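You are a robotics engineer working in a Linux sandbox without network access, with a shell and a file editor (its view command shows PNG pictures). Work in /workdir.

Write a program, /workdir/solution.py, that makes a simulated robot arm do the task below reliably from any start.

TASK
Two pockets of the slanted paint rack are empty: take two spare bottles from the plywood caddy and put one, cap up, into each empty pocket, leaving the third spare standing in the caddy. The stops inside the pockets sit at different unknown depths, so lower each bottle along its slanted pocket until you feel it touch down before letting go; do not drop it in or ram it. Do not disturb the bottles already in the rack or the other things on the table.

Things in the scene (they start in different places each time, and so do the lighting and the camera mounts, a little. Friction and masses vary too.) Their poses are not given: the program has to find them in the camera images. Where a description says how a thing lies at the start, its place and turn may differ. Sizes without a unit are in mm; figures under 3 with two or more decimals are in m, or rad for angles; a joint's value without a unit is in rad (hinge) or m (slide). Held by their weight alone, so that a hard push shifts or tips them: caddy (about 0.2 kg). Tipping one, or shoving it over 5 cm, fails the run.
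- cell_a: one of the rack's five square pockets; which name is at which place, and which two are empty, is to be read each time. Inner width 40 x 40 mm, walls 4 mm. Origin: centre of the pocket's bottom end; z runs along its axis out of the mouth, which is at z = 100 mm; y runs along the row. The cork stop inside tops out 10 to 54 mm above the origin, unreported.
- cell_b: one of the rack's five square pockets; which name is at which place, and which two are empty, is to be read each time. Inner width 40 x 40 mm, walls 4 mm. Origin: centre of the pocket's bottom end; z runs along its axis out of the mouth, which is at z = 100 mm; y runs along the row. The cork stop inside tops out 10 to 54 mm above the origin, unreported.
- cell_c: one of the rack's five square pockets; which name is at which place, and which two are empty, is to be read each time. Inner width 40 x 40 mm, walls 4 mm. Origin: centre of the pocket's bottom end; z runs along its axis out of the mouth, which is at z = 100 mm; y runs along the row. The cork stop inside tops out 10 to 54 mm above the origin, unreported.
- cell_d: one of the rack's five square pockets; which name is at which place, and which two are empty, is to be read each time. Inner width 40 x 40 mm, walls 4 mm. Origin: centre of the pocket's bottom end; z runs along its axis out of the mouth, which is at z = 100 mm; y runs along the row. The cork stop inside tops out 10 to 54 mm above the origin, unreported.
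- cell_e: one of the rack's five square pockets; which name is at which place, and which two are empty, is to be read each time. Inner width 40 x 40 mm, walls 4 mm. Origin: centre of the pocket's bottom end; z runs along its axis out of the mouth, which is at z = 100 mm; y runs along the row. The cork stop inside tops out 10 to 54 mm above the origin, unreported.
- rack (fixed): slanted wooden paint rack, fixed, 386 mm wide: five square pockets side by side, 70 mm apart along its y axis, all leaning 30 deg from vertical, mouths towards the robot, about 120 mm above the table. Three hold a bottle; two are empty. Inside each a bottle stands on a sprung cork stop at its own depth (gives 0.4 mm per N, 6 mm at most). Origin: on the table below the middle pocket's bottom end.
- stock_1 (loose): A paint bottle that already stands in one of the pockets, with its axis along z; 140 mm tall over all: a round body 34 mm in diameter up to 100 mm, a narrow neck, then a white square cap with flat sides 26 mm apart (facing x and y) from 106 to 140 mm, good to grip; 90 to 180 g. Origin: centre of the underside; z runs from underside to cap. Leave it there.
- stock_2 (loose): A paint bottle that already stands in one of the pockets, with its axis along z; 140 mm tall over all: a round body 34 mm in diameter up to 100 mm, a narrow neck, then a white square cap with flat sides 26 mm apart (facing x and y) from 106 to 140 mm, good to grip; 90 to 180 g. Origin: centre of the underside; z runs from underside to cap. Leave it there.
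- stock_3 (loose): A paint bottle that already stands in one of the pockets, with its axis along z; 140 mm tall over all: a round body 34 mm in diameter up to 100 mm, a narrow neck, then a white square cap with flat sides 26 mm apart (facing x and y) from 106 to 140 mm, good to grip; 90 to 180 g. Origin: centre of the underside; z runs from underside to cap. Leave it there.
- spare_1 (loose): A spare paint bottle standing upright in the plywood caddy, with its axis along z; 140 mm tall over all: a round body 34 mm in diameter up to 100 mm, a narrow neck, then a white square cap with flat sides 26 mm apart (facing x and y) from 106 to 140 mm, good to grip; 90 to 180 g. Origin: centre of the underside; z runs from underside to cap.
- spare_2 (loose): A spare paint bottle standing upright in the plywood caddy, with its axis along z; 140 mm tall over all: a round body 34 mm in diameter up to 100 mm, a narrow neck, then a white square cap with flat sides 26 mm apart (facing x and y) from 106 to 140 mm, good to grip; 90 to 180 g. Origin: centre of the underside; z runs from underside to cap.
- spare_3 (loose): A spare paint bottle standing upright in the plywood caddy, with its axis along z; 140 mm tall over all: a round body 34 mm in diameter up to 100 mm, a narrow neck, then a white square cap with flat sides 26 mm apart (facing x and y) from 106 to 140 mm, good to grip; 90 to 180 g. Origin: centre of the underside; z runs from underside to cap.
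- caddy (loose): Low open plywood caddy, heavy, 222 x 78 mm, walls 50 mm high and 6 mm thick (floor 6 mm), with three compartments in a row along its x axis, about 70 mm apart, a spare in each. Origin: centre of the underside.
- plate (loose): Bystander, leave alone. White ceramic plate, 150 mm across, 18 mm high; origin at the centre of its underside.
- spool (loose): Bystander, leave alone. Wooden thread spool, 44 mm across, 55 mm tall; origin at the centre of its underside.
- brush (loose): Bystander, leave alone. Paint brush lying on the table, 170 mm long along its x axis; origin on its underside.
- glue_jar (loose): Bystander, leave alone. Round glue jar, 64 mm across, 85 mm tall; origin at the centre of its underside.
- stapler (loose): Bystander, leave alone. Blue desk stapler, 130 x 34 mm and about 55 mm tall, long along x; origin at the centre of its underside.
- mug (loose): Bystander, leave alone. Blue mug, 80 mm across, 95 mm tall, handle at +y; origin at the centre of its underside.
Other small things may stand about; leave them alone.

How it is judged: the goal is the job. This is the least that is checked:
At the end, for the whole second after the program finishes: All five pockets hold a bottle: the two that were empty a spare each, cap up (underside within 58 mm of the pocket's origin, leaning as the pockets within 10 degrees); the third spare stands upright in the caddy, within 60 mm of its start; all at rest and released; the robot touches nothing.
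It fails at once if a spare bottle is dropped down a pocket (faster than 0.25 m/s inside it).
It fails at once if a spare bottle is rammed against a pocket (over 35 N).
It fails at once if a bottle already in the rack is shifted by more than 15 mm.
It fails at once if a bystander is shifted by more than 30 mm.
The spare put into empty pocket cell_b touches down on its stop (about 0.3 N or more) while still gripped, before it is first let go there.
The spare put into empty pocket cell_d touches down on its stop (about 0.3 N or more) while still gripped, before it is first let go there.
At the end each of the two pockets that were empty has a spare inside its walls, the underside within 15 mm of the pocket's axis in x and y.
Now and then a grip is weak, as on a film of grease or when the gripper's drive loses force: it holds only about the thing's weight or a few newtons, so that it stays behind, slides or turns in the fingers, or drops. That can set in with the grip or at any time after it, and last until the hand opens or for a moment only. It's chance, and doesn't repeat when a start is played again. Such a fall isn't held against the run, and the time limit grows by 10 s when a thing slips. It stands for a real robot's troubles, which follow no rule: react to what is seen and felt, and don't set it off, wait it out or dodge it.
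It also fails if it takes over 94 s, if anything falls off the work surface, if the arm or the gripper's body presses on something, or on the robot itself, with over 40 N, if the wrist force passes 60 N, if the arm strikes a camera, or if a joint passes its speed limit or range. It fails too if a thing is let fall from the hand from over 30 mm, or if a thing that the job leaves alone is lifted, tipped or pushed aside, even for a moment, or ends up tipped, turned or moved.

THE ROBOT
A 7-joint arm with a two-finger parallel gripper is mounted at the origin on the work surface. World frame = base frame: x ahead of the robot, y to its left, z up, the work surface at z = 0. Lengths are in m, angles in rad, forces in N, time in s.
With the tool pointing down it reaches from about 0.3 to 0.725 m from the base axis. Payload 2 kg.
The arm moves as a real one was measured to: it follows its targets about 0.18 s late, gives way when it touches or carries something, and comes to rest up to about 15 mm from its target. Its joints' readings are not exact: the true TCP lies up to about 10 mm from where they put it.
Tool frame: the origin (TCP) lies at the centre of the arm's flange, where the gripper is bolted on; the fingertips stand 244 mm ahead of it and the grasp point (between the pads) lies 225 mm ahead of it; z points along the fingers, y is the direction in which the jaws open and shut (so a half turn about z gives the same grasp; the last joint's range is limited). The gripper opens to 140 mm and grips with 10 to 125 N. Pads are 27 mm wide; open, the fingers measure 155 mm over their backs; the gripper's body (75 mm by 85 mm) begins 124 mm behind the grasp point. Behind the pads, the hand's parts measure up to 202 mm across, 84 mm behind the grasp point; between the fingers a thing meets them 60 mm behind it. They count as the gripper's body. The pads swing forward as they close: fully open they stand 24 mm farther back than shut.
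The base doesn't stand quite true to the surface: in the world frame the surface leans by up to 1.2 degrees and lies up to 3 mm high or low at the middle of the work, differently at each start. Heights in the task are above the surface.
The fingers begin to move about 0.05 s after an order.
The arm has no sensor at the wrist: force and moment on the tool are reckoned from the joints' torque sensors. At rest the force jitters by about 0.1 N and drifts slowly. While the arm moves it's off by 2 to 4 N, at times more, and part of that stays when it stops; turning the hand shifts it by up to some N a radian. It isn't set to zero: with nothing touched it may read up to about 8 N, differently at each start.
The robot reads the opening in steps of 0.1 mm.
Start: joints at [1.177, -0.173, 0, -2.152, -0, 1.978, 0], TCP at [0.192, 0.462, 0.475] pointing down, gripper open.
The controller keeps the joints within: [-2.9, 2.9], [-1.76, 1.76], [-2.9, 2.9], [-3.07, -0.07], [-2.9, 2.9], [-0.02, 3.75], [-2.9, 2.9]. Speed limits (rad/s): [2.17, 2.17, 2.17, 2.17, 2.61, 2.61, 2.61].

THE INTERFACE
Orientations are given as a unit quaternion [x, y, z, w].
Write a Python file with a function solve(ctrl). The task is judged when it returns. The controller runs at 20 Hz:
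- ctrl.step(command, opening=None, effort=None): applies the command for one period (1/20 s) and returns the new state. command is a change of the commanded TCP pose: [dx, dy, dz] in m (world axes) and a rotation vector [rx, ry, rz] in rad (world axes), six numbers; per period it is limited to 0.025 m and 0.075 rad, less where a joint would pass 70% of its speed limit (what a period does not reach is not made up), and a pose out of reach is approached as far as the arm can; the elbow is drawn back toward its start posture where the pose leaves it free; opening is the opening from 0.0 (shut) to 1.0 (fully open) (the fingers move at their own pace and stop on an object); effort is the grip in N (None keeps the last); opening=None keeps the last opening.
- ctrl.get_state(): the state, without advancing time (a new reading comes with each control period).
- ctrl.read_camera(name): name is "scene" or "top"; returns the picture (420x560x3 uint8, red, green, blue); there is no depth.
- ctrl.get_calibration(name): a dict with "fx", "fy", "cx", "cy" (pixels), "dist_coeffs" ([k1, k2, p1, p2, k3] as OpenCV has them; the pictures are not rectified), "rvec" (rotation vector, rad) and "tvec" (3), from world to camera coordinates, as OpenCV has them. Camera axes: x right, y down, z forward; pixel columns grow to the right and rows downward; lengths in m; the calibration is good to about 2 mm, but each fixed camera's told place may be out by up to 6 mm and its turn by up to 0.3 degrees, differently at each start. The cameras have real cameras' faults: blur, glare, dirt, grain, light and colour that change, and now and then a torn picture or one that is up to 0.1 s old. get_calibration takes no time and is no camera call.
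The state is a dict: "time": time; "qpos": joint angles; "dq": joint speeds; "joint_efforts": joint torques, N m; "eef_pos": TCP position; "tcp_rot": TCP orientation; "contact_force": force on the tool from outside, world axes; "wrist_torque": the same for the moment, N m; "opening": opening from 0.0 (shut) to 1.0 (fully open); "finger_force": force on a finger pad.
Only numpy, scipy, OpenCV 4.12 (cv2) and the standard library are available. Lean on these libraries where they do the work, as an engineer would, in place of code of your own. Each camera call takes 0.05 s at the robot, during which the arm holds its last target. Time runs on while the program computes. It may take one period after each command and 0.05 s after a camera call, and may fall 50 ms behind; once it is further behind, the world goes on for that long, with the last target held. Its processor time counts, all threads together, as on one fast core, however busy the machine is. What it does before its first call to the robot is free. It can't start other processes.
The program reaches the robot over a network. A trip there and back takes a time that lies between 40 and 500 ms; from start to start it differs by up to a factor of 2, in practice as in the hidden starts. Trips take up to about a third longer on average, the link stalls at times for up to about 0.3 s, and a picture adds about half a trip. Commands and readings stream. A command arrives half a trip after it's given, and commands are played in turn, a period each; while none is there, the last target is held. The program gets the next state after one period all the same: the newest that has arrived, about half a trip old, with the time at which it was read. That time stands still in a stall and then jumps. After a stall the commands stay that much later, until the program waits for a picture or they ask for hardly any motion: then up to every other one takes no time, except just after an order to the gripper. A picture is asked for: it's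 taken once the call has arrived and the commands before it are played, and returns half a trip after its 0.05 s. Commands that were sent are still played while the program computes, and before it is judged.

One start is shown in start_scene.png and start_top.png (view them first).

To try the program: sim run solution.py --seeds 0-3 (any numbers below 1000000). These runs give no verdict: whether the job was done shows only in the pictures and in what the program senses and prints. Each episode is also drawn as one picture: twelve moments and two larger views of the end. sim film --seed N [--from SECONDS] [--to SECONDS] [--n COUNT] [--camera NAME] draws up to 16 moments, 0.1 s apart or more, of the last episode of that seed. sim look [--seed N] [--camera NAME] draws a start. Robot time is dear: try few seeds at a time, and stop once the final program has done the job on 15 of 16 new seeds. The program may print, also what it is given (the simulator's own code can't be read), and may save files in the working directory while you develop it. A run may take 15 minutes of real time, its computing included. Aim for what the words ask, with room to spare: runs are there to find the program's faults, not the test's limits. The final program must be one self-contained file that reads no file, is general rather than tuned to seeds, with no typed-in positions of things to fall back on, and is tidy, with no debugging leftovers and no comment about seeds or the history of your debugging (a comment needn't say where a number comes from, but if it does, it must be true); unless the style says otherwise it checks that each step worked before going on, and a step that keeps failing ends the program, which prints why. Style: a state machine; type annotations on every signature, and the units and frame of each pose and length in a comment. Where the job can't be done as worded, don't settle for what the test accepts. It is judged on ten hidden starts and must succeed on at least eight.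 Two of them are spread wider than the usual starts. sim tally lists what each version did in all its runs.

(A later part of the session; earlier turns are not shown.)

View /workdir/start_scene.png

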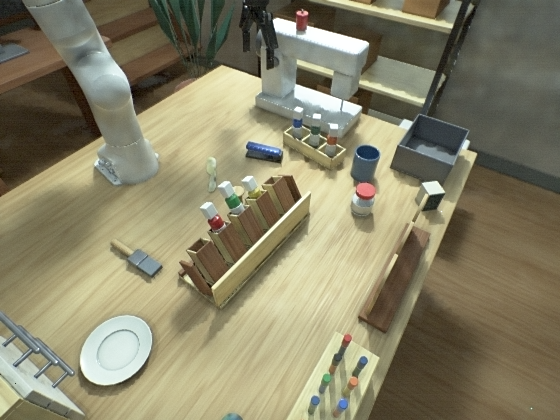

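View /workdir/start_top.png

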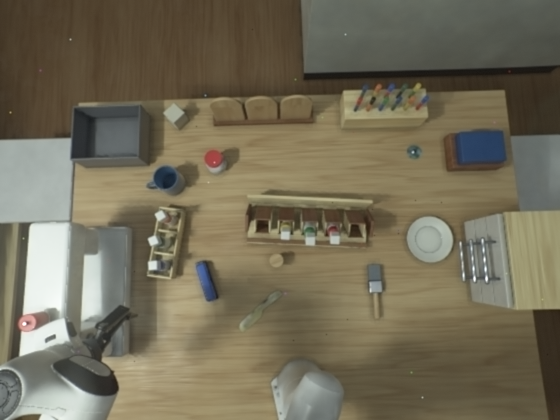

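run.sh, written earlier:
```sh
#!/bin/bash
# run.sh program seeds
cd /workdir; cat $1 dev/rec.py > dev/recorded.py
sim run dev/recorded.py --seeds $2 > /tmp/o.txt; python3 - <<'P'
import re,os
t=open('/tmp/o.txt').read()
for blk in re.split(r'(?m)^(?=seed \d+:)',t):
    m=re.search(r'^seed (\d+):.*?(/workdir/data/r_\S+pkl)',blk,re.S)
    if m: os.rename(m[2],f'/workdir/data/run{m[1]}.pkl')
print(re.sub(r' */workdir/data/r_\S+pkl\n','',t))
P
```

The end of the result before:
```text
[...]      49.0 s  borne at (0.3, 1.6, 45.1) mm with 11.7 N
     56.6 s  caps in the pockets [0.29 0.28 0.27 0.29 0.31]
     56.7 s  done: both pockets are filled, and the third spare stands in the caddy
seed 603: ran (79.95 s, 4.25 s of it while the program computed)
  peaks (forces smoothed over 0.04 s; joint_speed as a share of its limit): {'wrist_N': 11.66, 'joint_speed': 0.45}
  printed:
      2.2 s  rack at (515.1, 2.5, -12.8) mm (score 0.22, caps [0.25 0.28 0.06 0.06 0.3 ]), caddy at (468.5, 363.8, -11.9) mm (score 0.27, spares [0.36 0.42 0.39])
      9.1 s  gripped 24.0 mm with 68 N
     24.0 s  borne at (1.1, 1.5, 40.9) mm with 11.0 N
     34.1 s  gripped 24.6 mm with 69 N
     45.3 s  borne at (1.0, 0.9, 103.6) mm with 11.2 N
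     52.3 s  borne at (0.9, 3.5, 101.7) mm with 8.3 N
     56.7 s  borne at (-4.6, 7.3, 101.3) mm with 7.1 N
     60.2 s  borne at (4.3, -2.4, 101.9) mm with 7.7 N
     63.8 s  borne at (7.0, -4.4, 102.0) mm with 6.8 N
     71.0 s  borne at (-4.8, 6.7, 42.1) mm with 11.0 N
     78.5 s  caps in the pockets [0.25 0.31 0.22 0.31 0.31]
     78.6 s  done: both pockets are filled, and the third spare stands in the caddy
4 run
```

```bash
cd /workdir && cat solution.py dev/h_see.py > dev/x.py; dev/run.sh dev/x.py 603; sed -i 's/np.hstack(ims\[-3:\])/np.hstack(ims[1:5])/' dev/ov.py; python3 dev/ov.py 603
```

View /tmp/a.png

View /tmp/b.png

```text
seed 603: ran (89.52 s, 8.57 s of it while the program computed)
  peaks (forces smoothed over 0.04 s; joint_speed as a share of its limit): {'wrist_N': 12.08, 'joint_speed': 0.45}
  printed:
      2.2 s  rack at (515.1, 2.5, -12.8) mm (score 0.22, caps [0.25 0.28 0.06 0.06 0.3 ]), caddy at (468.5, 363.8, -11.9) mm (score 0.27, spares [0.36 0.42 0.39])
      6.3 s  the arm's reading is (-1.0, -0.2, -4.0) mm off (score 0.59)
      9.1 s  gripped 24.0 mm with 68 N
     15.8 s  underside at (5.6, 5.5, 144.5) mm in the pocket's frame, 1.1 deg askew (score 0.55)
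     18.8 s  underside at (-0.8, -1.1, 120.4) mm in the pocket's frame, 1.0 deg askew (score 0.51)
     24.1 s  borne at (2.0, 1.5, 41.1) mm with 11.4 N
     28.2 s  let go; its cap shows in the pocket with score 0.27
     31.3 s  the arm's reading is (-3.2, -2.7, -6.1) mm off (score 0.62)
     34.1 s  gripped 24.6 mm with 69 N
     40.8 s  underside at (-5.1, 16.7, 145.5) mm in the pocket's frame, 0.9 deg askew (score 0.53)
     43.7 s  underside at (-3.1, 0.0, 119.5) mm in the pocket's frame, 0.4 deg askew (score 0.52)
     45.4 s  borne at (1.0, 0.9, 103.4) mm with 10.7 N
        at touch: believed (1.0, 0.9, 103.4) mm seen (2.3, 0.1, 103.6) mm 0.46
        at touch: believed (1.0, 0.9, 103.4) mm seen (-4.0, 5.2, 100.8) mm 0.58
     50.2 s  underside at (-4.5, 3.8, 119.8) mm in the pocket's frame, 0.7 deg askew (score 0.63)
     53.4 s  borne at (0.4, 3.2, 101.6) mm with 4.8 N
        at touch: believed (0.5, 3.2, 101.6) mm seen (7.3, -2.3, 104.3) mm 0.49
        at touch: believed (0.5, 3.2, 101.6) mm seen (-7.3, 9.3, 97.9) mm 0.6
     59.2 s  borne at (-3.3, 4.9, 101.2) mm with 10.0 N
        at touch: believed (-3.3, 4.9, 101.2) mm seen (2.4, 0.0, 103.8) mm 0.48
        at touch: believed (-3.3, 4.9, 101.2) mm seen (10.2, -6.2, 107.0) mm 0.58
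     65.6 s  borne at (6.5, -1.3, 101.8) mm with 9.4 N
        at touch: believed (7.1, -1.3, 101.8) mm seen (10.9, -5.7, 103.6) mm 0.54
        at touch: believed (7.1, -1.3, 101.8) mm seen (6.9, -2.9, 101.7) mm 0.61
     71.3 s  borne at (6.8, -3.8, 101.8) mm with 8.7 N
        at touch: believed (6.8, -3.8, 101.8) mm seen (10.6, -8.2, 103.6) mm 0.52
        at touch: believed (6.8, -3.8, 101.8) mm seen (15.6, -12.4, 106.1) mm 0.59
     81.0 s  borne at (-5.8, 6.6, 41.7) mm with 10.6 N
     84.9 s  let go; its cap shows in the pocket with score 0.23
     88.0 s  caps in the pockets [0.24 0.31 0.31 0.31 0.31]
     88.1 s  done: both pockets are filled, and the third spare stands in the caddy
seed 603 drawn, picture: /workdir/pics/film_92_603.png
1 run

cam shift [1.8 1.4 0.1] rack rot [ 0.9  0.5 -2.9]
603 15.1 0.41 world off [43.  10.4 14.7] tool [ 44.  -13.2 345.2] [-17.6   1.5] [0.56, 0.34] [1.0, 1.0]
   rays in pocket [array([ 7.3, -4.9,  4.8]), array([3.9, 0.6, 9.2])]
603 18.1 0.38 world off [39.6 11.9 14.8] tool [ 40.9 -14.1 345.5] [-14.8   3.5] [0.51, 0.31] [1.0, 1.0]
   rays in pocket [array([ 7.3, -4.9,  4.8]), array([3.9, 0.6, 9.2])]
603 40.1 0.53 world off [-7.5 13.8 -6.5] tool [ 13.3 -10.4 355.1] [-0.7 -0.9] [0.55, 0.33] [1.0, 1.0]
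   rays in pocket [array([ 7. , -5.5,  4.6]), array([ 3.9, -0. ,  9.2])]
603 43.0 0.52 world off [-8.1 12.9 -6.7] tool [ 12.3 -11.  354.6] [-0.5 -0.5] [0.52, 0.32] [1.0, 1.0]
   rays in pocket [array([ 7. , -5.5,  4.6]), array([ 3.9, -0. ,  9.2])]
603 46.0 0.45 world off [-7.5 11.8 -6. ] tool [ 11.3 -10.1 354.4] [-0.8 -0.6] [0.48, 0.25] [1.0, 1.0]
   rays in pocket [array([ 7. , -5.5,  4.6]), array([ 3.9, -0. ,  9.2])]
603 54.1 0.47 world off [-7.  11.8 -5.7] tool [ 11.3  -9.6 354.4] [-0.9 -0.8] [0.48, 0.28] [1.0, 1.0]
   rays in pocket [array([ 7. , -5.5,  4.6]), array([ 3.9, -0. ,  9.2])]
603 59.9 0.46 world off [-8.  12.2 -6. ] tool [ 11.7 -10.6 354.1] [-0.8 -0.3] [0.47, 0.26] [1.0, 1.0]
   rays in pocket [array([ 7. , -5.5,  4.6]), array([ 3.9, -0. ,  9.2])]
603 66.5 0.53 world off [-9.4 12.7 -7.9] tool [ 12.1 -12.7 355.1] [-0.4 -0.3] [0.51, 0.37] [1.0, 1.0]
   rays in pocket [array([ 7. , -5.5,  4.6]), array([ 3.9, -0. ,  9.2])]
603 72.0 0.51 world off [-9.2 12.8 -7.9] tool [ 12.2 -12.6 355.2] [-0.4 -0.2] [0.48, 0.35] [1.0, 1.0]
   rays in pocket [array([ 7. , -5.5,  4.6]), array([ 3.9, -0. ,  9.2])]
```

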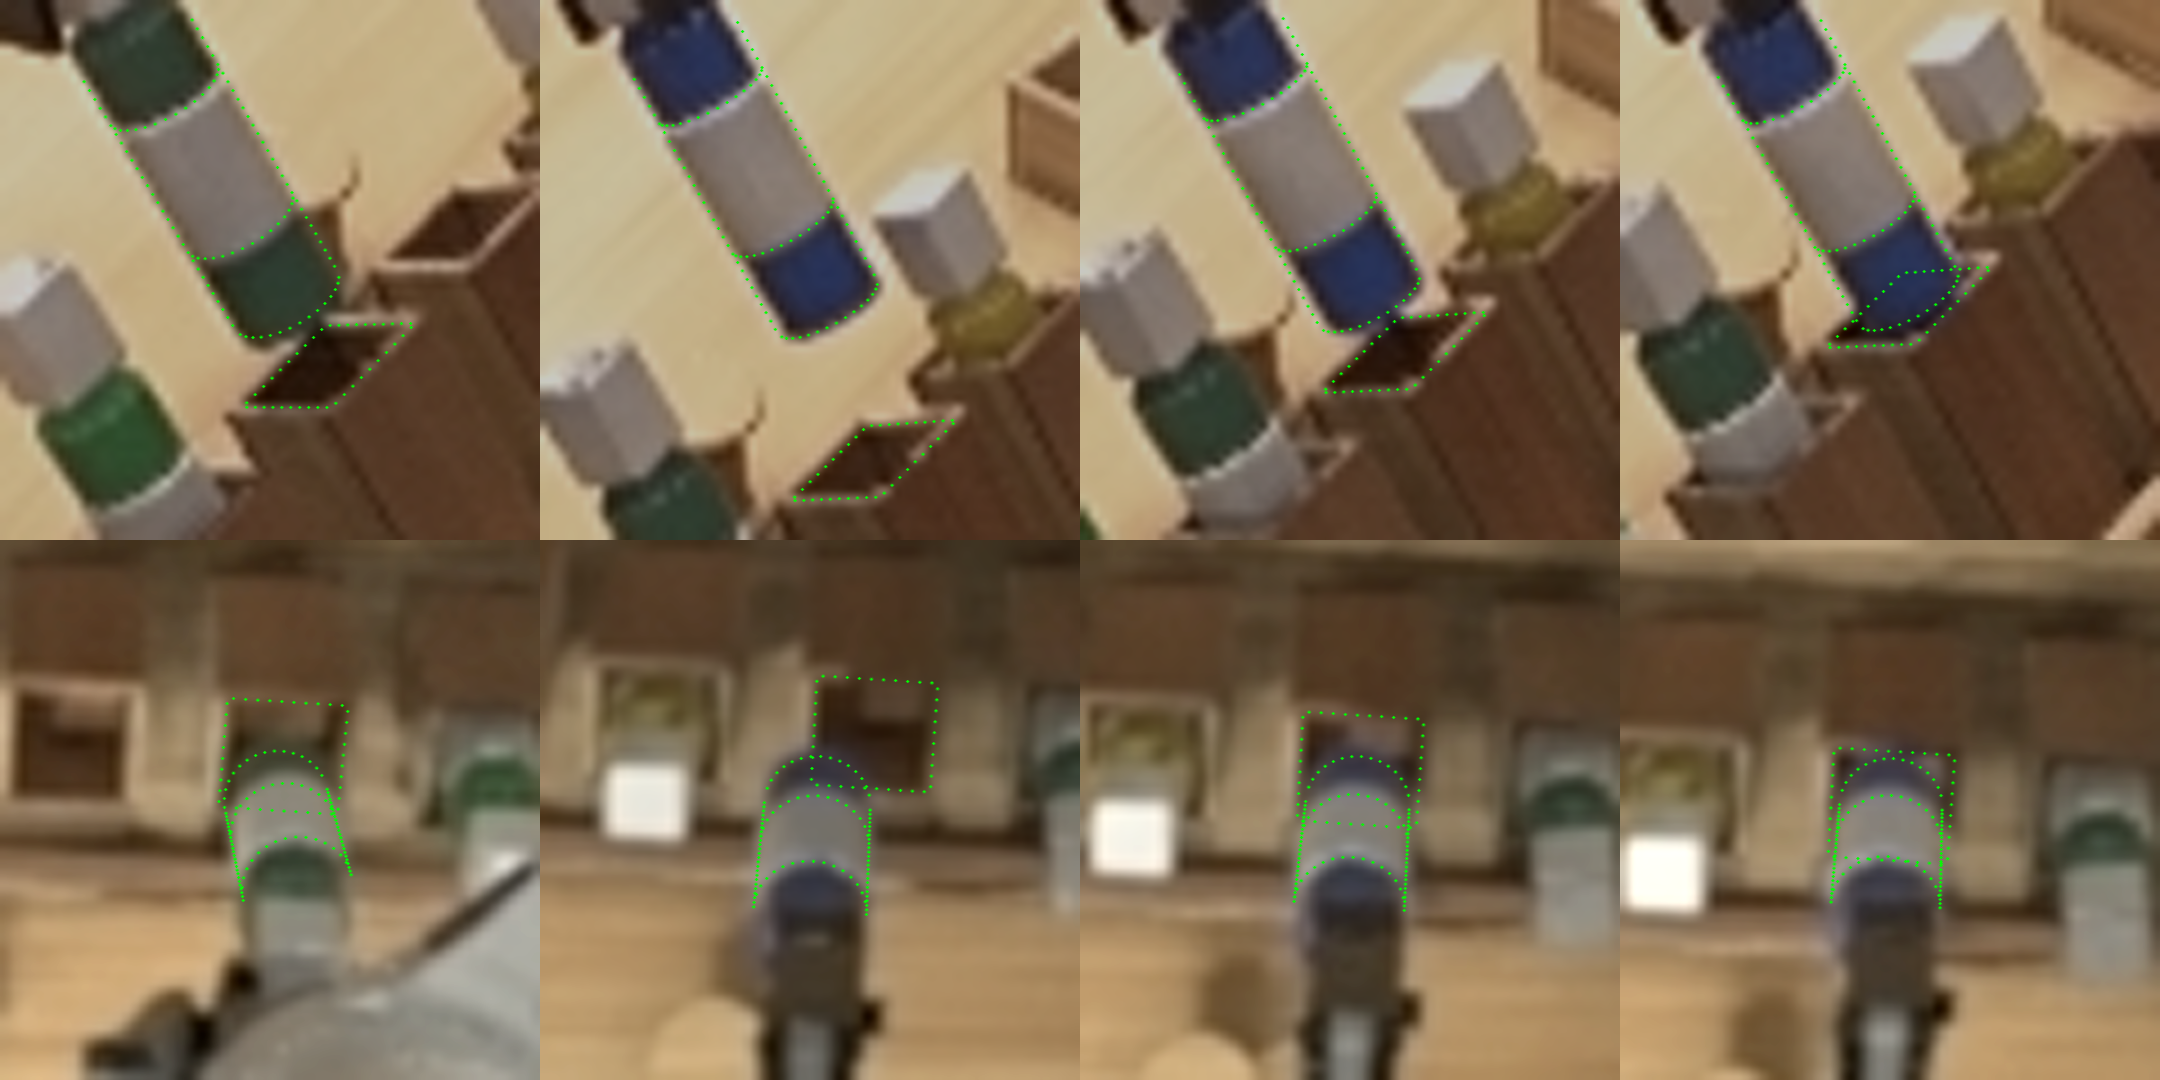

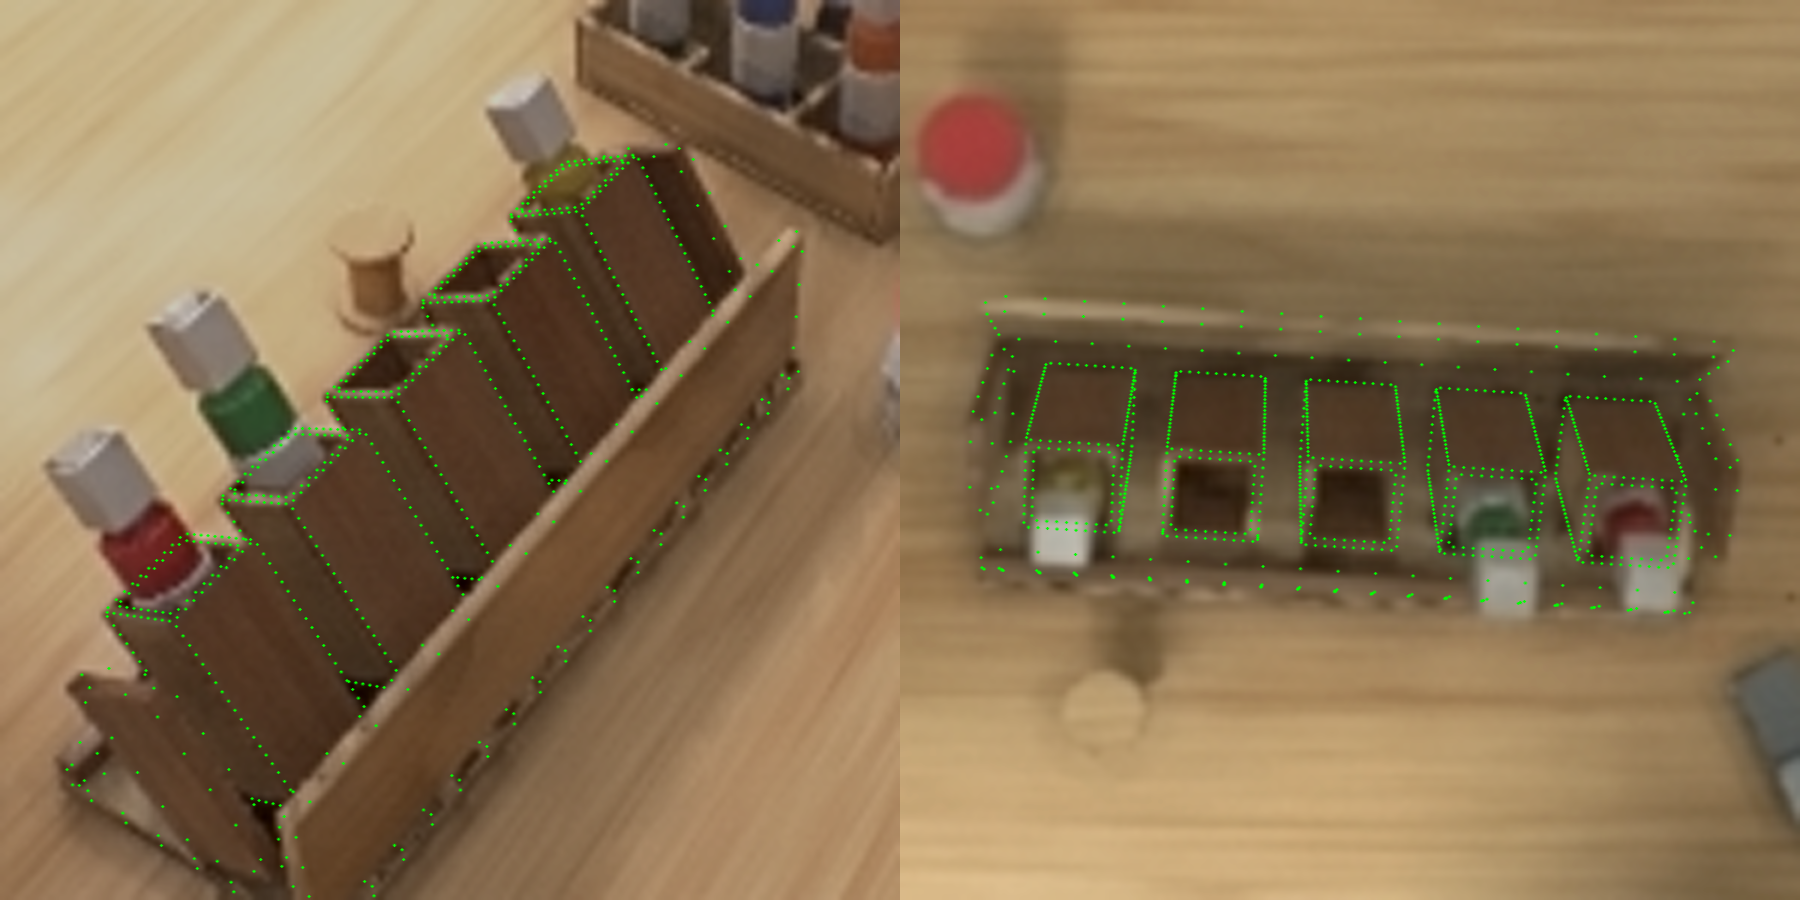

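```bash
cd /workdir && cp solution.py dev/v4.py && cat > /tmp/e.py <<'E'
from ed import *
rep("AIM_POINT = (0.0, 0.001)","AIM_POINT = (-0.001, 0.001)")
rep("[(0, 0), (-1, 0), (-4.5, 0), (4.5, 0),","[(0, 0), (-1, 0), (-4, 0), (4.5, 0),")
rep('''        self.rim_touches = 0
        self.rest''','''        self.rim_touches = 0
        self.top_saw_it = False  # in the latest look
        self.height_felt = False  # on the rim, in place of the top camera's view
        self.rest''')
rep('''        self.bottle, self.pitch, self.purpose, self.rim_touches = bottle, pitch, purpose, 0
''','''        self.bottle, self.pitch, self.purpose = bottle, pitch, purpose
        self.rim_touches, self.height_felt = 0, False
''')
rep("self.look(cameras=1 if self.rim_touches else 2)","self.look(cameras=1 if self.height_felt else 2)")
between('''        if len(views) == 2:
            if judge_bottle(views[1:]''','''        ray = unit(found.frame.pos - views[0]''','''        self.top_saw_it = len(views) == 2 and (
            judge_bottle(views[1:], held_wire, found.frame, BODY_STRIPES[:2]).score > 1.5 * SEEN)
        if self.top_saw_it:
            return found
        if len(views) == 2:
            found = find_held(views[:1], expected, likely, jaw_play)
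''')
rep("self.pocket.rot[:, 2] if self.rim_touches else ray","self.pocket.rot[:, 2] if self.height_felt else ray")
rep('''"""Draw back a bottle that did not reach the stop; the rim tells how high it really is."""''','''"""Draw back a bottle that did not reach the stop; the rim tells about how high it is."""''')
rep('''            if self.rim_touches > 1 and abs(surprise) < 0.0025:  # another look would tell the same
''','''            as_expected = abs(surprise) < 0.004
            if as_expected and self.rim_touches > 1:  # another look would tell the same
''')
rep('''            self.held = self.held.shifted(-surprise * arm.tool.rot.T @ axis)
''','''            if not (as_expected and self.top_saw_it):
                self.held = self.held.shifted(-surprise * arm.tool.rot.T @ axis)
                self.height_felt = True
''')
save()
E
PYTHONPATH=dev python3 /tmp/e.py; md5sum solution.py;  sim run solution.py --seeds 603,700,701,702 | tee /tmp/f0.txt | grep -v "arm's reading\|let go\|drawn"
```

```text
6d32e6803bcb3af952bc05dac12755b9  solution.py
seed 603: ran (56.71 s, 3.88 s of it while the program computed)
  peaks (forces smoothed over 0.04 s; joint_speed as a share of its limit): {'wrist_N': 10.71, 'joint_speed': 0.45}
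  printed:
      2.2 s  rack at (515.1, 2.5, -12.8) mm (score 0.22, caps [0.25 0.28 0.06 0.06 0.3 ]), caddy at (468.5, 363.8, -11.9) mm (score 0.27, spares [0.36 0.42 0.39])
      9.1 s  gripped 24.0 mm with 68 N
     15.8 s  underside at (5.3, 5.5, 144.3) mm in the pocket's frame, 1.2 deg askew (score 0.55)
     18.6 s  underside at (-0.3, -1.1, 121.8) mm in the pocket's frame, 1.5 deg askew (score 0.54)
     23.7 s  borne at (1.1, 1.5, 41.1) mm with 9.7 N
     33.7 s  gripped 24.6 mm with 69 N
     40.3 s  underside at (-12.3, 16.6, 143.3) mm in the pocket's frame, 1.2 deg askew (score 0.56)
     43.2 s  underside at (-2.5, -0.9, 119.8) mm in the pocket's frame, 0.5 deg askew (score 0.53)
     47.9 s  borne at (0.2, 0.6, 40.9) mm with 9.7 N
     55.2 s  caps in the pockets [0.24 0.28 0.25 0.3  0.32]
     55.4 s  done: both pockets are filled, and the third spare stands in the caddy
seed 700: ran (57.5 s, 3.76 s of it while the program computed)
  peaks (forces smoothed over 0.04 s; joint_speed as a share of its limit): {'wrist_N': 10.67, 'joint_speed': 0.49}
  printed:
      1.9 s  rack at (633.1, 5.3, -1.5) mm (score 0.30, caps [0.38 0.39 0.36 0.08 0.02]), caddy at (453.1, 362.0, -2.3) mm (score 0.33, spares [0.46 0.44 0.46])
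      7.3 s  gripped 23.4 mm with 69 N
     13.6 s  underside at (0.3, 0.1, 137.3) mm in the pocket's frame, 0.7 deg askew (score 0.58)
     16.6 s  underside at (-3.6, -0.2, 120.7) mm in the pocket's frame, 0.1 deg askew (score 0.57)
     22.6 s  borne at (-0.1, 0.4, 21.9) mm with 11.4 N
     34.0 s  gripped 23.2 mm with 70 N
     39.8 s  underside at (-2.9, -0.3, 136.1) mm in the pocket's frame, 1.1 deg askew (score 0.58)
     42.8 s  underside at (-3.1, -2.3, 120.6) mm in the pocket's frame, 0.4 deg askew (score 0.58)
     47.1 s  borne at (-0.3, 0.3, 46.6) mm with 10.3 N
     56.0 s  caps in the pockets [0.38 0.38 0.37 0.37 0.4 ]
     56.2 s  done: both pockets are filled, and the third spare stands in the caddy
seed 701: ran (56.67 s, 3.84 s of it while the program computed)
  peaks (forces smoothed over 0.04 s; joint_speed as a share of its limit): {'wrist_N': 11.67, 'joint_speed': 0.45}
  printed:
      2.1 s  rack at (624.0, -74.7, 10.1) mm (score 0.25, caps [0.34 0.29 0.   0.3  0.07]), caddy at (389.5, 351.4, 6.4) mm (score 0.30, spares [0.39 0.43 0.43])
      7.6 s  gripped 23.5 mm with 69 N
     14.6 s  underside at (0.2, 7.7, 139.5) mm in the pocket's frame, 1.2 deg askew (score 0.51)
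     17.8 s  underside at (-2.1, 1.0, 121.5) mm in the pocket's frame, 0.5 deg askew (score 0.54)
     22.6 s  borne at (-0.3, 0.9, 48.7) mm with 12.0 N
     32.8 s  gripped 23.4 mm with 69 N
     38.9 s  underside at (-3.9, 0.2, 137.5) mm in the pocket's frame, 1.4 deg askew (score 0.44)
     41.9 s  underside at (-2.8, -2.0, 120.9) mm in the pocket's frame, 0.3 deg askew (score 0.48)
     46.4 s  borne at (-1.4, -0.5, 48.5) mm with 10.6 N
     55.2 s  caps in the pockets [0.34 0.29 0.3  0.29 0.29]
     55.3 s  done: both pockets are filled, and the third spare stands in the caddy
seed 702: ran (55.77 s, 3.98 s of it while the program computed)
  peaks (forces smoothed over 0.04 s; joint_speed as a share of its limit): {'wrist_N': 11.16, 'joint_speed': 0.43}
  printed:
      2.0 s  rack at (524.9, -96.7, -2.0) mm (score 0.32, caps [0.33 0.33 0.01 0.39 0.04]), caddy at (452.2, 172.8, -5.6) mm (score 0.30, spares [0.41 0.39 0.42])
      8.1 s  gripped 24.9 mm with 66 N
     14.5 s  underside at (0.2, 2.7, 139.8) mm in the pocket's frame, 1.1 deg askew (score 0.64)
     17.4 s  underside at (-2.7, 1.2, 120.2) mm in the pocket's frame, 0.4 deg askew (score 0.62)
     22.4 s  borne at (2.2, 0.5, 39.8) mm with 11.1 N
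     32.7 s  gripped 23.7 mm with 69 N
     38.9 s  underside at (2.0, 4.6, 139.7) mm in the pocket's frame, 0.7 deg askew (score 0.51)
     41.6 s  underside at (-3.9, -2.8, 118.8) mm in the pocket's frame, 1.0 deg askew (score 0.55)
     47.1 s  borne at (-0.5, 1.3, 31.1) mm with 10.0 N
     54.3 s  caps in the pockets [0.33 0.34 0.38 0.38 0.35]
     54.4 s  done: both pockets are filled, and the third spare stands in the caddy
4 run
```

```bash
cd /workdir && sim run solution.py --seeds 703-706 | tee /tmp/f1.txt | grep -v "arm's reading\|let go\|drawn\|underside at\|printed"; sim run solution.py --seeds 707-710 | tee /tmp/f2.txt | grep -v "arm's reading\|let go\|drawn\|underside at\|printed"
```

```text
seed 703: ran (70.53 s, 4.28 s of it while the program computed)
  peaks (forces smoothed over 0.04 s; joint_speed as a share of its limit): {'wrist_N': 11.7, 'joint_speed': 0.6}
      1.9 s  rack at (618.4, -88.1, 5.6) mm (score 0.26, caps [0.29 0.03 0.02 0.32 0.31]), caddy at (549.6, 183.5, 0.8) mm (score 0.26, spares [0.46 0.5  0.47])
      7.8 s  gripped 23.7 mm with 69 N
     23.8 s  borne at (0.4, 3.2, 13.8) mm with 11.0 N
     34.4 s  gripped 23.5 mm with 69 N
     34.8 s  the grip has gone weak: putting the bottle back
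     40.2 s  caps in the pockets [0.28 0.3  0.03 0.32 0.31]
     40.3 s  the loose spare is at (548.0, 185.4, 7.9) mm, its axis along [0. 0. 1.] (score 0.48)
     46.2 s  gripped 23.3 mm with 69 N
     61.5 s  borne at (-0.7, 1.3, 19.3) mm with 12.2 N
     69.1 s  caps in the pockets [0.28 0.3  0.32 0.33 0.31]
     69.2 s  done: both pockets are filled, and the third spare stands in the caddy
seed 704: ran (59.25 s, 3.9 s of it while the program computed)
  peaks (forces smoothed over 0.04 s; joint_speed as a share of its limit): {'wrist_N': 14.75, 'joint_speed': 0.5}
      2.1 s  rack at (569.6, -92.9, 13.7) mm (score 0.22, caps [0.28 0.3  0.32 0.07 0.03]), caddy at (509.6, 332.4, 6.9) mm (score 0.28, spares [0.38 0.35 0.4 ])
      7.6 s  gripped 23.0 mm with 70 N
     23.8 s  borne at (-1.8, 3.5, 8.3) mm with 13.7 N
     34.8 s  gripped 23.2 mm with 70 N
     48.7 s  borne at (-0.8, 1.7, 38.7) mm with 10.6 N
     57.8 s  caps in the pockets [0.29 0.32 0.31 0.31 0.27]
     57.9 s  done: both pockets are filled, and the third spare stands in the caddy
seed 705: ran (59.13 s, 3.85 s of it while the program computed)
  peaks (forces smoothed over 0.04 s; joint_speed as a share of its limit): {'wrist_N': 13.77, 'joint_speed': 0.6}
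      2.2 s  rack at (678.3, -113.2, -1.3) mm (score 0.34, caps [0.02 0.33 0.3  0.34 0.05]), caddy at (515.3, 189.7, -8.7) mm (score 0.32, spares [0.43 0.43 0.43])
      7.6 s  gripped 23.7 mm with 69 N
     23.7 s  borne at (-0.2, 1.3, 33.3) mm with 10.2 N
     34.1 s  gripped 23.7 mm with 69 N
     49.3 s  borne at (-0.4, 1.2, 38.9) mm with 11.2 N
     57.6 s  caps in the pockets [0.34 0.33 0.31 0.33 0.33]
     57.8 s  done: both pockets are filled, and the third spare stands in the caddy
seed 706: ran (72.35 s, 4.14 s of it while the program computed)
  peaks (forces smoothed over 0.04 s; joint_speed as a share of its limit): {'wrist_N': 9.65, 'joint_speed': 0.53}
      2.1 s  rack at (668.5, -74.2, 8.1) mm (score 0.28, caps [0.28 0.28 0.27 0.08 0.03]), caddy at (373.2, 330.8, 4.0) mm (score 0.26, spares [0.35 0.34 0.38])
      7.6 s  gripped 24.8 mm with 68 N
      8.9 s  the grip has gone weak: putting the bottle back
     16.5 s  caps in the pockets [0.28 0.28 0.28 0.08 0.03]
     16.5 s  the loose spare is at (300.8, 315.5, 14.3) mm, its axis along [0. 0. 1.] (score 0.34)
     22.3 s  gripped 24.0 mm with 69 N
     38.4 s  borne at (-0.7, 1.4, 14.9) mm with 9.1 N
     48.3 s  gripped 23.2 mm with 70 N
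     63.4 s  borne at (-0.5, 0.6, 32.1) mm with 9.7 N
     70.9 s  caps in the pockets [0.28 0.28 0.28 0.3  0.27]
     71.0 s  done: both pockets are filled, and the third spare stands in the caddy
4 run
seed 707: ran (57.97 s, 4.03 s of it while the program computed)
  peaks (forces smoothed over 0.04 s; joint_speed as a share of its limit): {'wrist_N': 9.3, 'joint_speed': 0.5}
      2.1 s  rack at (661.4, -111.9, 0.8) mm (score 0.30, caps [0.3  0.37 0.06 0.07 0.37]), caddy at (456.2, 352.5, 4.1) mm (score 0.34, spares [0.47 0.47 0.46])
      7.9 s  gripped 23.3 mm with 70 N
     23.3 s  borne at (-0.8, 1.3, 20.0) mm with 8.9 N
     34.3 s  gripped 23.6 mm with 68 N
     49.1 s  borne at (-0.6, 0.8, 33.1) mm with 10.2 N
     56.5 s  caps in the pockets [0.3  0.38 0.36 0.37 0.37]
     56.6 s  done: both pockets are filled, and the third spare stands in the caddy
seed 708: ran (61.32 s, 3.98 s of it while the program computed)
  peaks (forces smoothed over 0.04 s; joint_speed as a share of its limit): {'wrist_N': 10.37, 'joint_speed': 0.61}
      2.3 s  rack at (645.4, -109.0, 4.8) mm (score 0.28, caps [0.02 0.01 0.28 0.36 0.35]), caddy at (371.8, 343.4, 0.3) mm (score 0.32, spares [0.5  0.44 0.38])
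      8.0 s  gripped 23.3 mm with 69 N
     24.8 s  borne at (-0.0, 2.6, 19.6) mm with 10.4 N
     35.3 s  gripped 23.5 mm with 69 N
     51.7 s  borne at (0.3, 1.4, 19.3) mm with 11.3 N
     59.9 s  caps in the pockets [0.3  0.28 0.3  0.36 0.35]
     60.0 s  done: both pockets are filled, and the third spare stands in the caddy
seed 709: ran (62.5 s, 4.01 s of it while the program computed)
  peaks (forces smoothed over 0.04 s; joint_speed as a share of its limit): {'wrist_N': 11.34, 'joint_speed': 0.45}
      2.3 s  rack at (586.9, -44.0, -3.8) mm (score 0.26, caps [0.31 0.04 0.06 0.3  0.3 ]), caddy at (460.4, 371.5, -12.9) mm (score 0.31, spares [0.43 0.44 0.43])
      8.5 s  gripped 23.6 mm with 69 N
     25.3 s  borne at (-1.4, 1.2, 9.9) mm with 11.0 N
     35.9 s  gripped 23.6 mm with 69 N
     51.7 s  borne at (-0.3, 1.0, 9.7) mm with 11.9 N
     61.0 s  caps in the pockets [0.31 0.32 0.32 0.3  0.29]
     61.2 s  done: both pockets are filled, and the third spare stands in the caddy
seed 710: ran (66.93 s, 4.53 s of it while the program computed)
  peaks (forces smoothed over 0.04 s; joint_speed as a share of its limit): {'wrist_N': 9.96, 'joint_speed': 0.49}
      2.3 s  rack at (549.9, -192.6, 8.3) mm (score 0.30, caps [0.26 0.01 0.25 0.33 0.08]), caddy at (460.0, 300.0, 3.7) mm (score 0.26, spares [0.4  0.47 0.53])
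      8.6 s  gripped 23.4 mm with 70 N
     25.4 s  borne at (0.6, 1.6, 16.2) mm with 10.1 N
     36.5 s  gripped 23.3 mm with 69 N
     48.4 s  borne at (0.4, 0.5, 101.3) mm with 3.0 N
     57.6 s  borne at (-0.7, 1.5, 10.0) mm with 11.2 N
     65.5 s  caps in the pockets [0.26 0.3  0.26 0.33 0.33]
     65.6 s  done: both pockets are filled, and the third spare stands in the caddy
4 run
```

```bash
cd /workdir && sim run solution.py --seeds 711-715 | tee /tmp/f3.txt | grep -v "arm's reading\|let go\|drawn\|underside at\|printed"; sim tally | tail -14; md5sum solution.py; python3 - <<'E'
import cv2,glob,re,numpy as np
t=''.join(open(f'/tmp/f{i}.txt').read() for i in range(4))
ims=[]
for s,p in re.findall(r'seed (7\d\d) drawn, picture: (\S+)',t):
    im=cv2.imread(p)[675:,600:][110:410,170:510].copy();im=cv2.resize(im,None,fx=1.3,fy=1.3,interpolation=cv2.INTER_CUBIC);cv2.putText(im,s,(5,25),0,.8,(0,255,255),2);ims.append(im)
print(len(ims));cv2.imwrite('/tmp/a.png',np.vstack([np.hstack(ims[i:i+4]) for i in range(0,16,4)]))
E
```

View /tmp/a.png

```text
seed 711: ran (64.2 s, 4.02 s of it while the program computed)
  peaks (forces smoothed over 0.04 s; joint_speed as a share of its limit): {'wrist_N': 12.7, 'joint_speed': 0.59}
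      2.3 s  rack at (651.2, -69.7, -3.0) mm (score 0.25, caps [0.01 0.31 0.   0.37 0.36]), caddy at (346.6, 339.6, -14.3) mm (score 0.25, spares [0.41 0.35 0.44])
      7.7 s  gripped 23.5 mm with 68 N
     25.1 s  borne at (1.6, 0.7, 24.6) mm with 10.8 N
     36.8 s  gripped 23.7 mm with 69 N
     53.1 s  borne at (0.7, 1.4, 29.9) mm with 12.1 N
     62.7 s  caps in the pockets [0.3  0.32 0.35 0.37 0.36]
     62.9 s  done: both pockets are filled, and the third spare stands in the caddy
seed 712: ran (62.27 s, 4.08 s of it while the program computed)
  peaks (forces smoothed over 0.04 s; joint_speed as a share of its limit): {'wrist_N': 10.77, 'joint_speed': 0.7}
      2.2 s  rack at (518.1, -197.7, 1.3) mm (score 0.26, caps [0.26 0.   0.38 0.39 0.06]), caddy at (580.2, 193.9, 1.1) mm (score 0.33, spares [0.49 0.49 0.42])
      8.0 s  gripped 23.5 mm with 69 N
     23.9 s  borne at (1.0, 3.1, 29.2) mm with 11.0 N
     36.3 s  gripped 23.6 mm with 68 N
     53.0 s  borne at (0.9, 0.7, 24.0) mm with 12.2 N
     60.8 s  caps in the pockets [0.26 0.34 0.37 0.38 0.34]
     60.9 s  done: both pockets are filled, and the third spare stands in the caddy
seed 713: ran (56.87 s, 4.03 s of it while the program computed)
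  peaks (forces smoothed over 0.04 s; joint_speed as a share of its limit): {'wrist_N': 10.31, 'joint_speed': 0.5}
      2.2 s  rack at (589.5, -121.0, 5.6) mm (score 0.26, caps [-0.01  0.28  0.25  0.07  0.29]), caddy at (432.3, 259.9, 1.8) mm (score 0.32, spares [0.47 0.45 0.45])
      8.1 s  gripped 23.5 mm with 70 N
     23.7 s  borne at (-0.4, 1.8, 24.9) mm with 10.0 N
     34.3 s  gripped 23.4 mm with 68 N
     48.1 s  borne at (-0.1, 1.7, 44.4) mm with 9.3 N
     55.4 s  caps in the pockets [0.29 0.29 0.26 0.28 0.29]
     55.5 s  done: both pockets are filled, and the third spare stands in the caddy
seed 714: ran (61.62 s, 4.19 s of it while the program computed)
  peaks (forces smoothed over 0.04 s; joint_speed as a share of its limit): {'wrist_N': 11.81, 'joint_speed': 0.4}
      2.2 s  rack at (565.0, -191.6, 4.1) mm (score 0.29, caps [0.01 0.28 0.28 0.01 0.32]), caddy at (428.7, 338.2, -1.4) mm (score 0.25, spares [0.37 0.41 0.57])
      8.3 s  gripped 24.3 mm with 67 N
     25.4 s  borne at (1.6, 0.3, 25.2) mm with 10.6 N
     37.0 s  gripped 23.7 mm with 69 N
     51.1 s  borne at (0.2, 0.2, 50.6) mm with 9.8 N
     60.1 s  caps in the pockets [0.27 0.28 0.28 0.3  0.33]
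     60.3 s  done: both pockets are filled, and the third spare stands in the caddy
seed 715: ran (63.58 s, 3.88 s of it while the program computed)
  peaks (forces smoothed over 0.04 s; joint_speed as a share of its limit): {'wrist_N': 13.5, 'joint_speed': 0.4}
      2.2 s  rack at (520.0, -165.5, -3.7) mm (score 0.29, caps [ 0.33  0.38  0.35  0.   -0.  ]), caddy at (520.8, 149.0, -2.5) mm (score 0.29, spares [0.41 0.4  0.48])
      8.2 s  gripped 23.6 mm with 68 N
     25.6 s  borne at (0.4, 3.2, 9.5) mm with 13.4 N
     36.6 s  gripped 23.6 mm with 69 N
     52.5 s  borne at (-0.1, 1.5, 14.4) mm with 11.7 N
     62.1 s  caps in the pockets [0.32 0.38 0.35 0.39 0.4 ]
     62.2 s  done: both pockets are filled, and the third spare stands in the caddy
5 run
versions 1-13: 55 runs
version 14, solution.py: 4 runs, on seeds 200-203; peak wrist force 15 N, highest fall 0 mm, largest shift of a thing to be left alone 0 mm
version 15, dev/recorded.py: 1 runs, on seeds 203; peak wrist force 10 N, highest fall 0 mm, largest shift of a thing to be left alone 0 mm
version 16, solution.py: 4 runs, on seeds 203,300-302; peak wrist force 17 N, highest fall 0 mm, largest shift of a thing to be left alone 0 mm
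version 17, solution.py: 8 runs, on seeds 400-407; peak wrist force 14 N, highest fall 0 mm, largest shift of a thing to be left alone 0 mm
version 18, dev/recorded.py: 2 runs, on seeds 402,404; peak wrist force 12 N, highest fall 0 mm, largest shift of a thing to be left alone 0 mm
version 19, solution.py: 8 runs, on seeds 404,500-506; peak wrist force 12 N, highest fall 0 mm, largest shift of a thing to be left alone 0 mm
version 20, dev/recorded.py: 2 runs, on seeds 20-21; peak wrist force 11 N, highest fall 0 mm, largest shift of a thing to be left alone 0 mm
version 21, dev/recorded.py: 2 runs, on seeds 18,22; peak wrist force 35 N, highest fall 144 mm, largest shift of a thing to be left alone 78 mm
version 22, dev/recorded.py: 1 runs, on seeds 22; peak wrist force 28 N, highest fall 141 mm, largest shift of a thing to be left alone 15 mm
version 23, solution.py: 4 runs, on seeds 600-603; peak wrist force 12 N, highest fall 0 mm, largest shift of a thing to be left alone 0 mm
version 24, dev/recorded.py: 1 runs, on seeds 603; peak wrist force 12 N, highest fall 0 mm, largest shift of a thing to be left alone 0 mm
version 25, solution.py as it stands: 17 runs, on seeds 603,700-715; peak wrist force 15 N, highest fall 0 mm, largest shift of a thing to be left alone 0 mm
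6d32e6803bcb3af952bc05dac12755b9  solution.py
16
```

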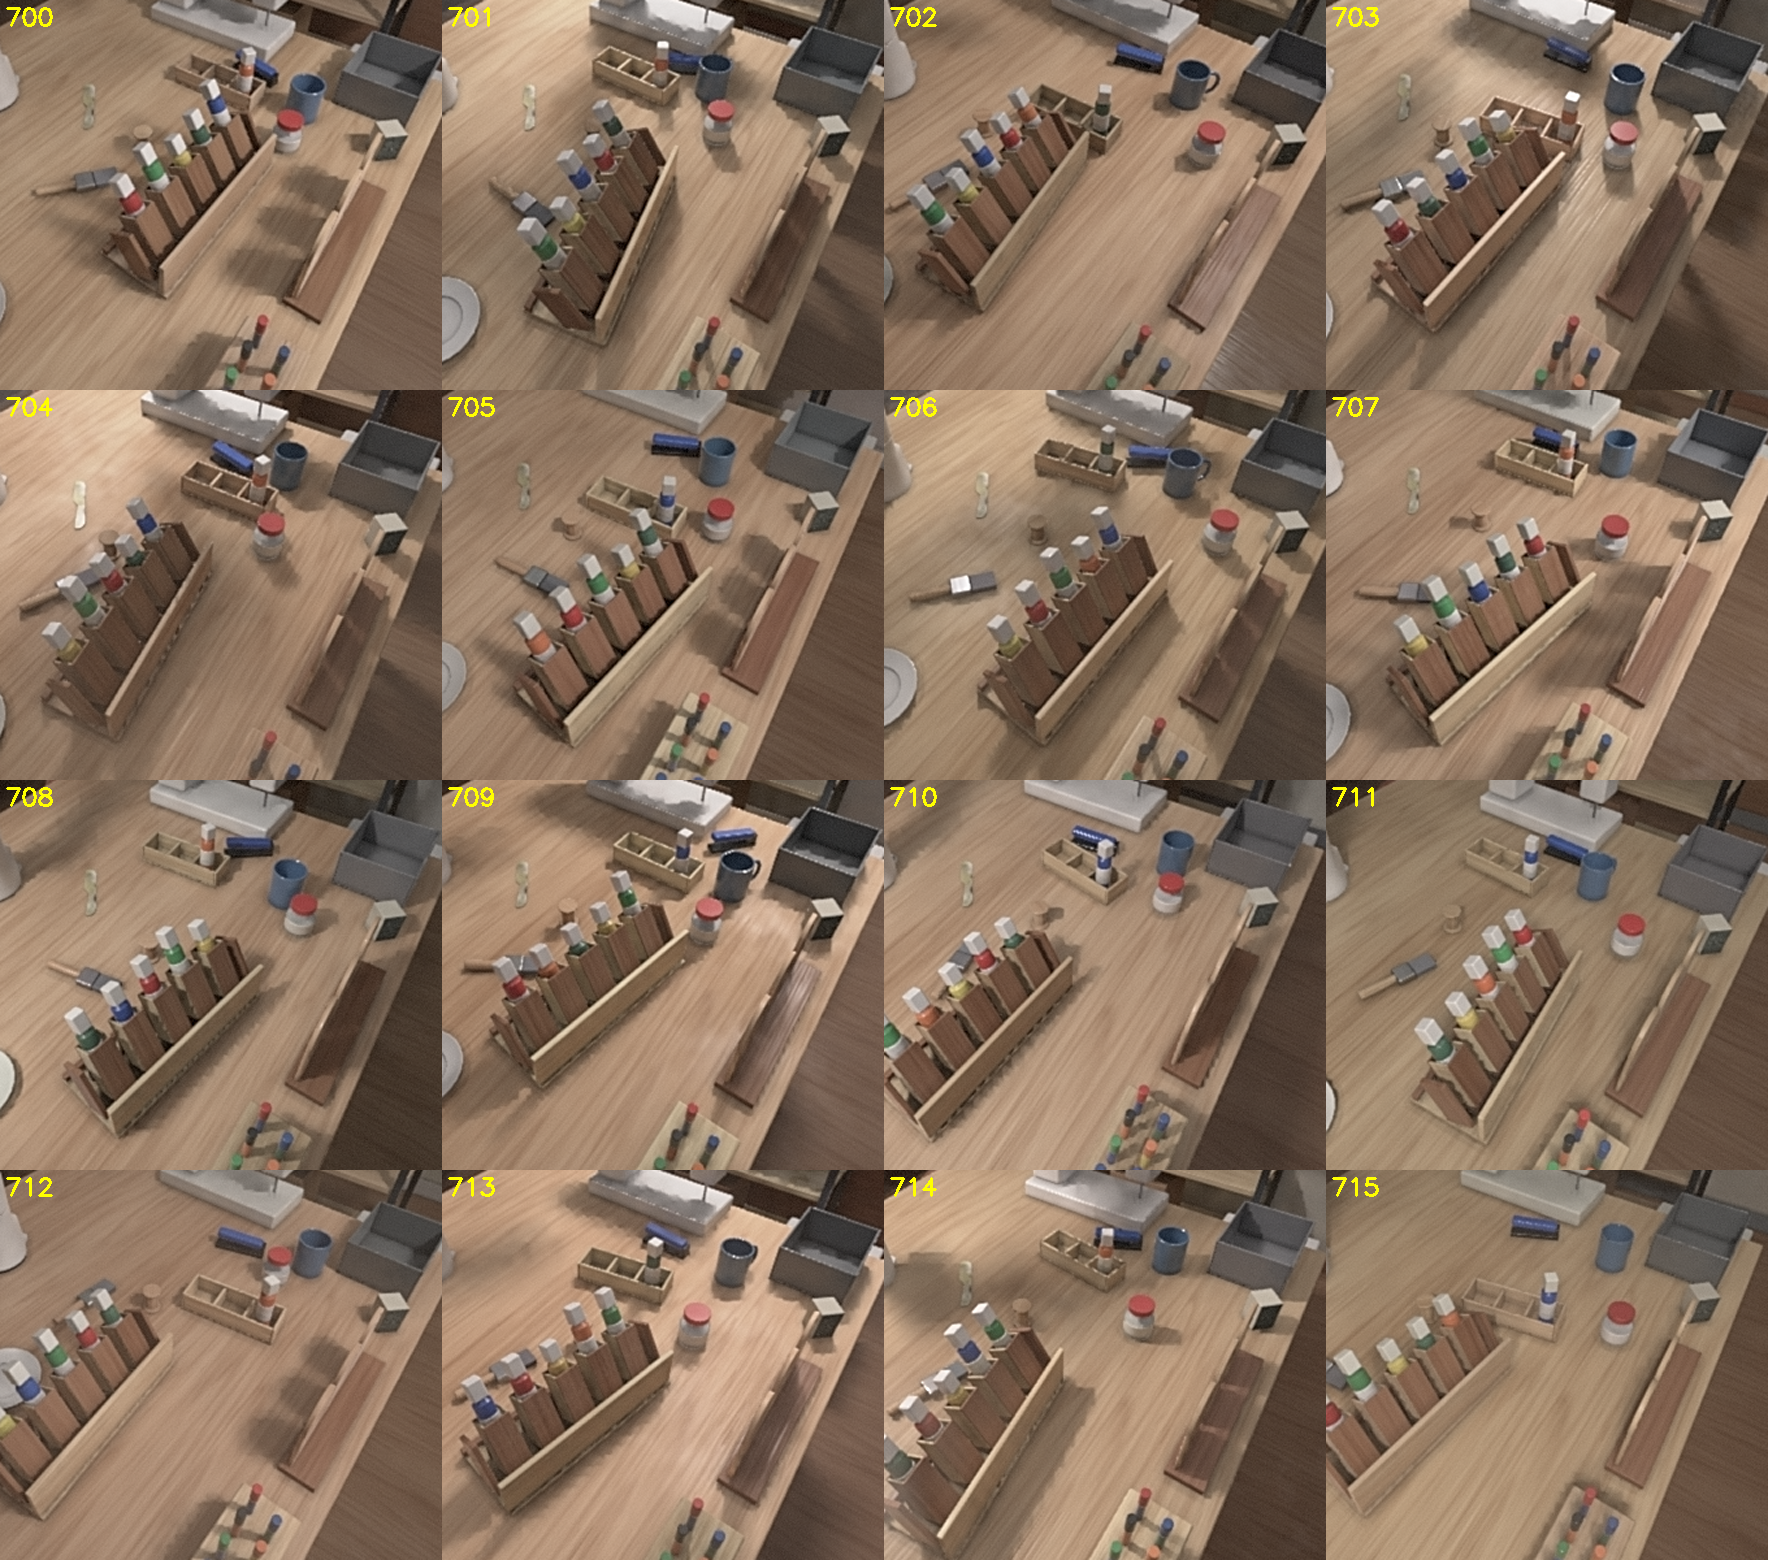

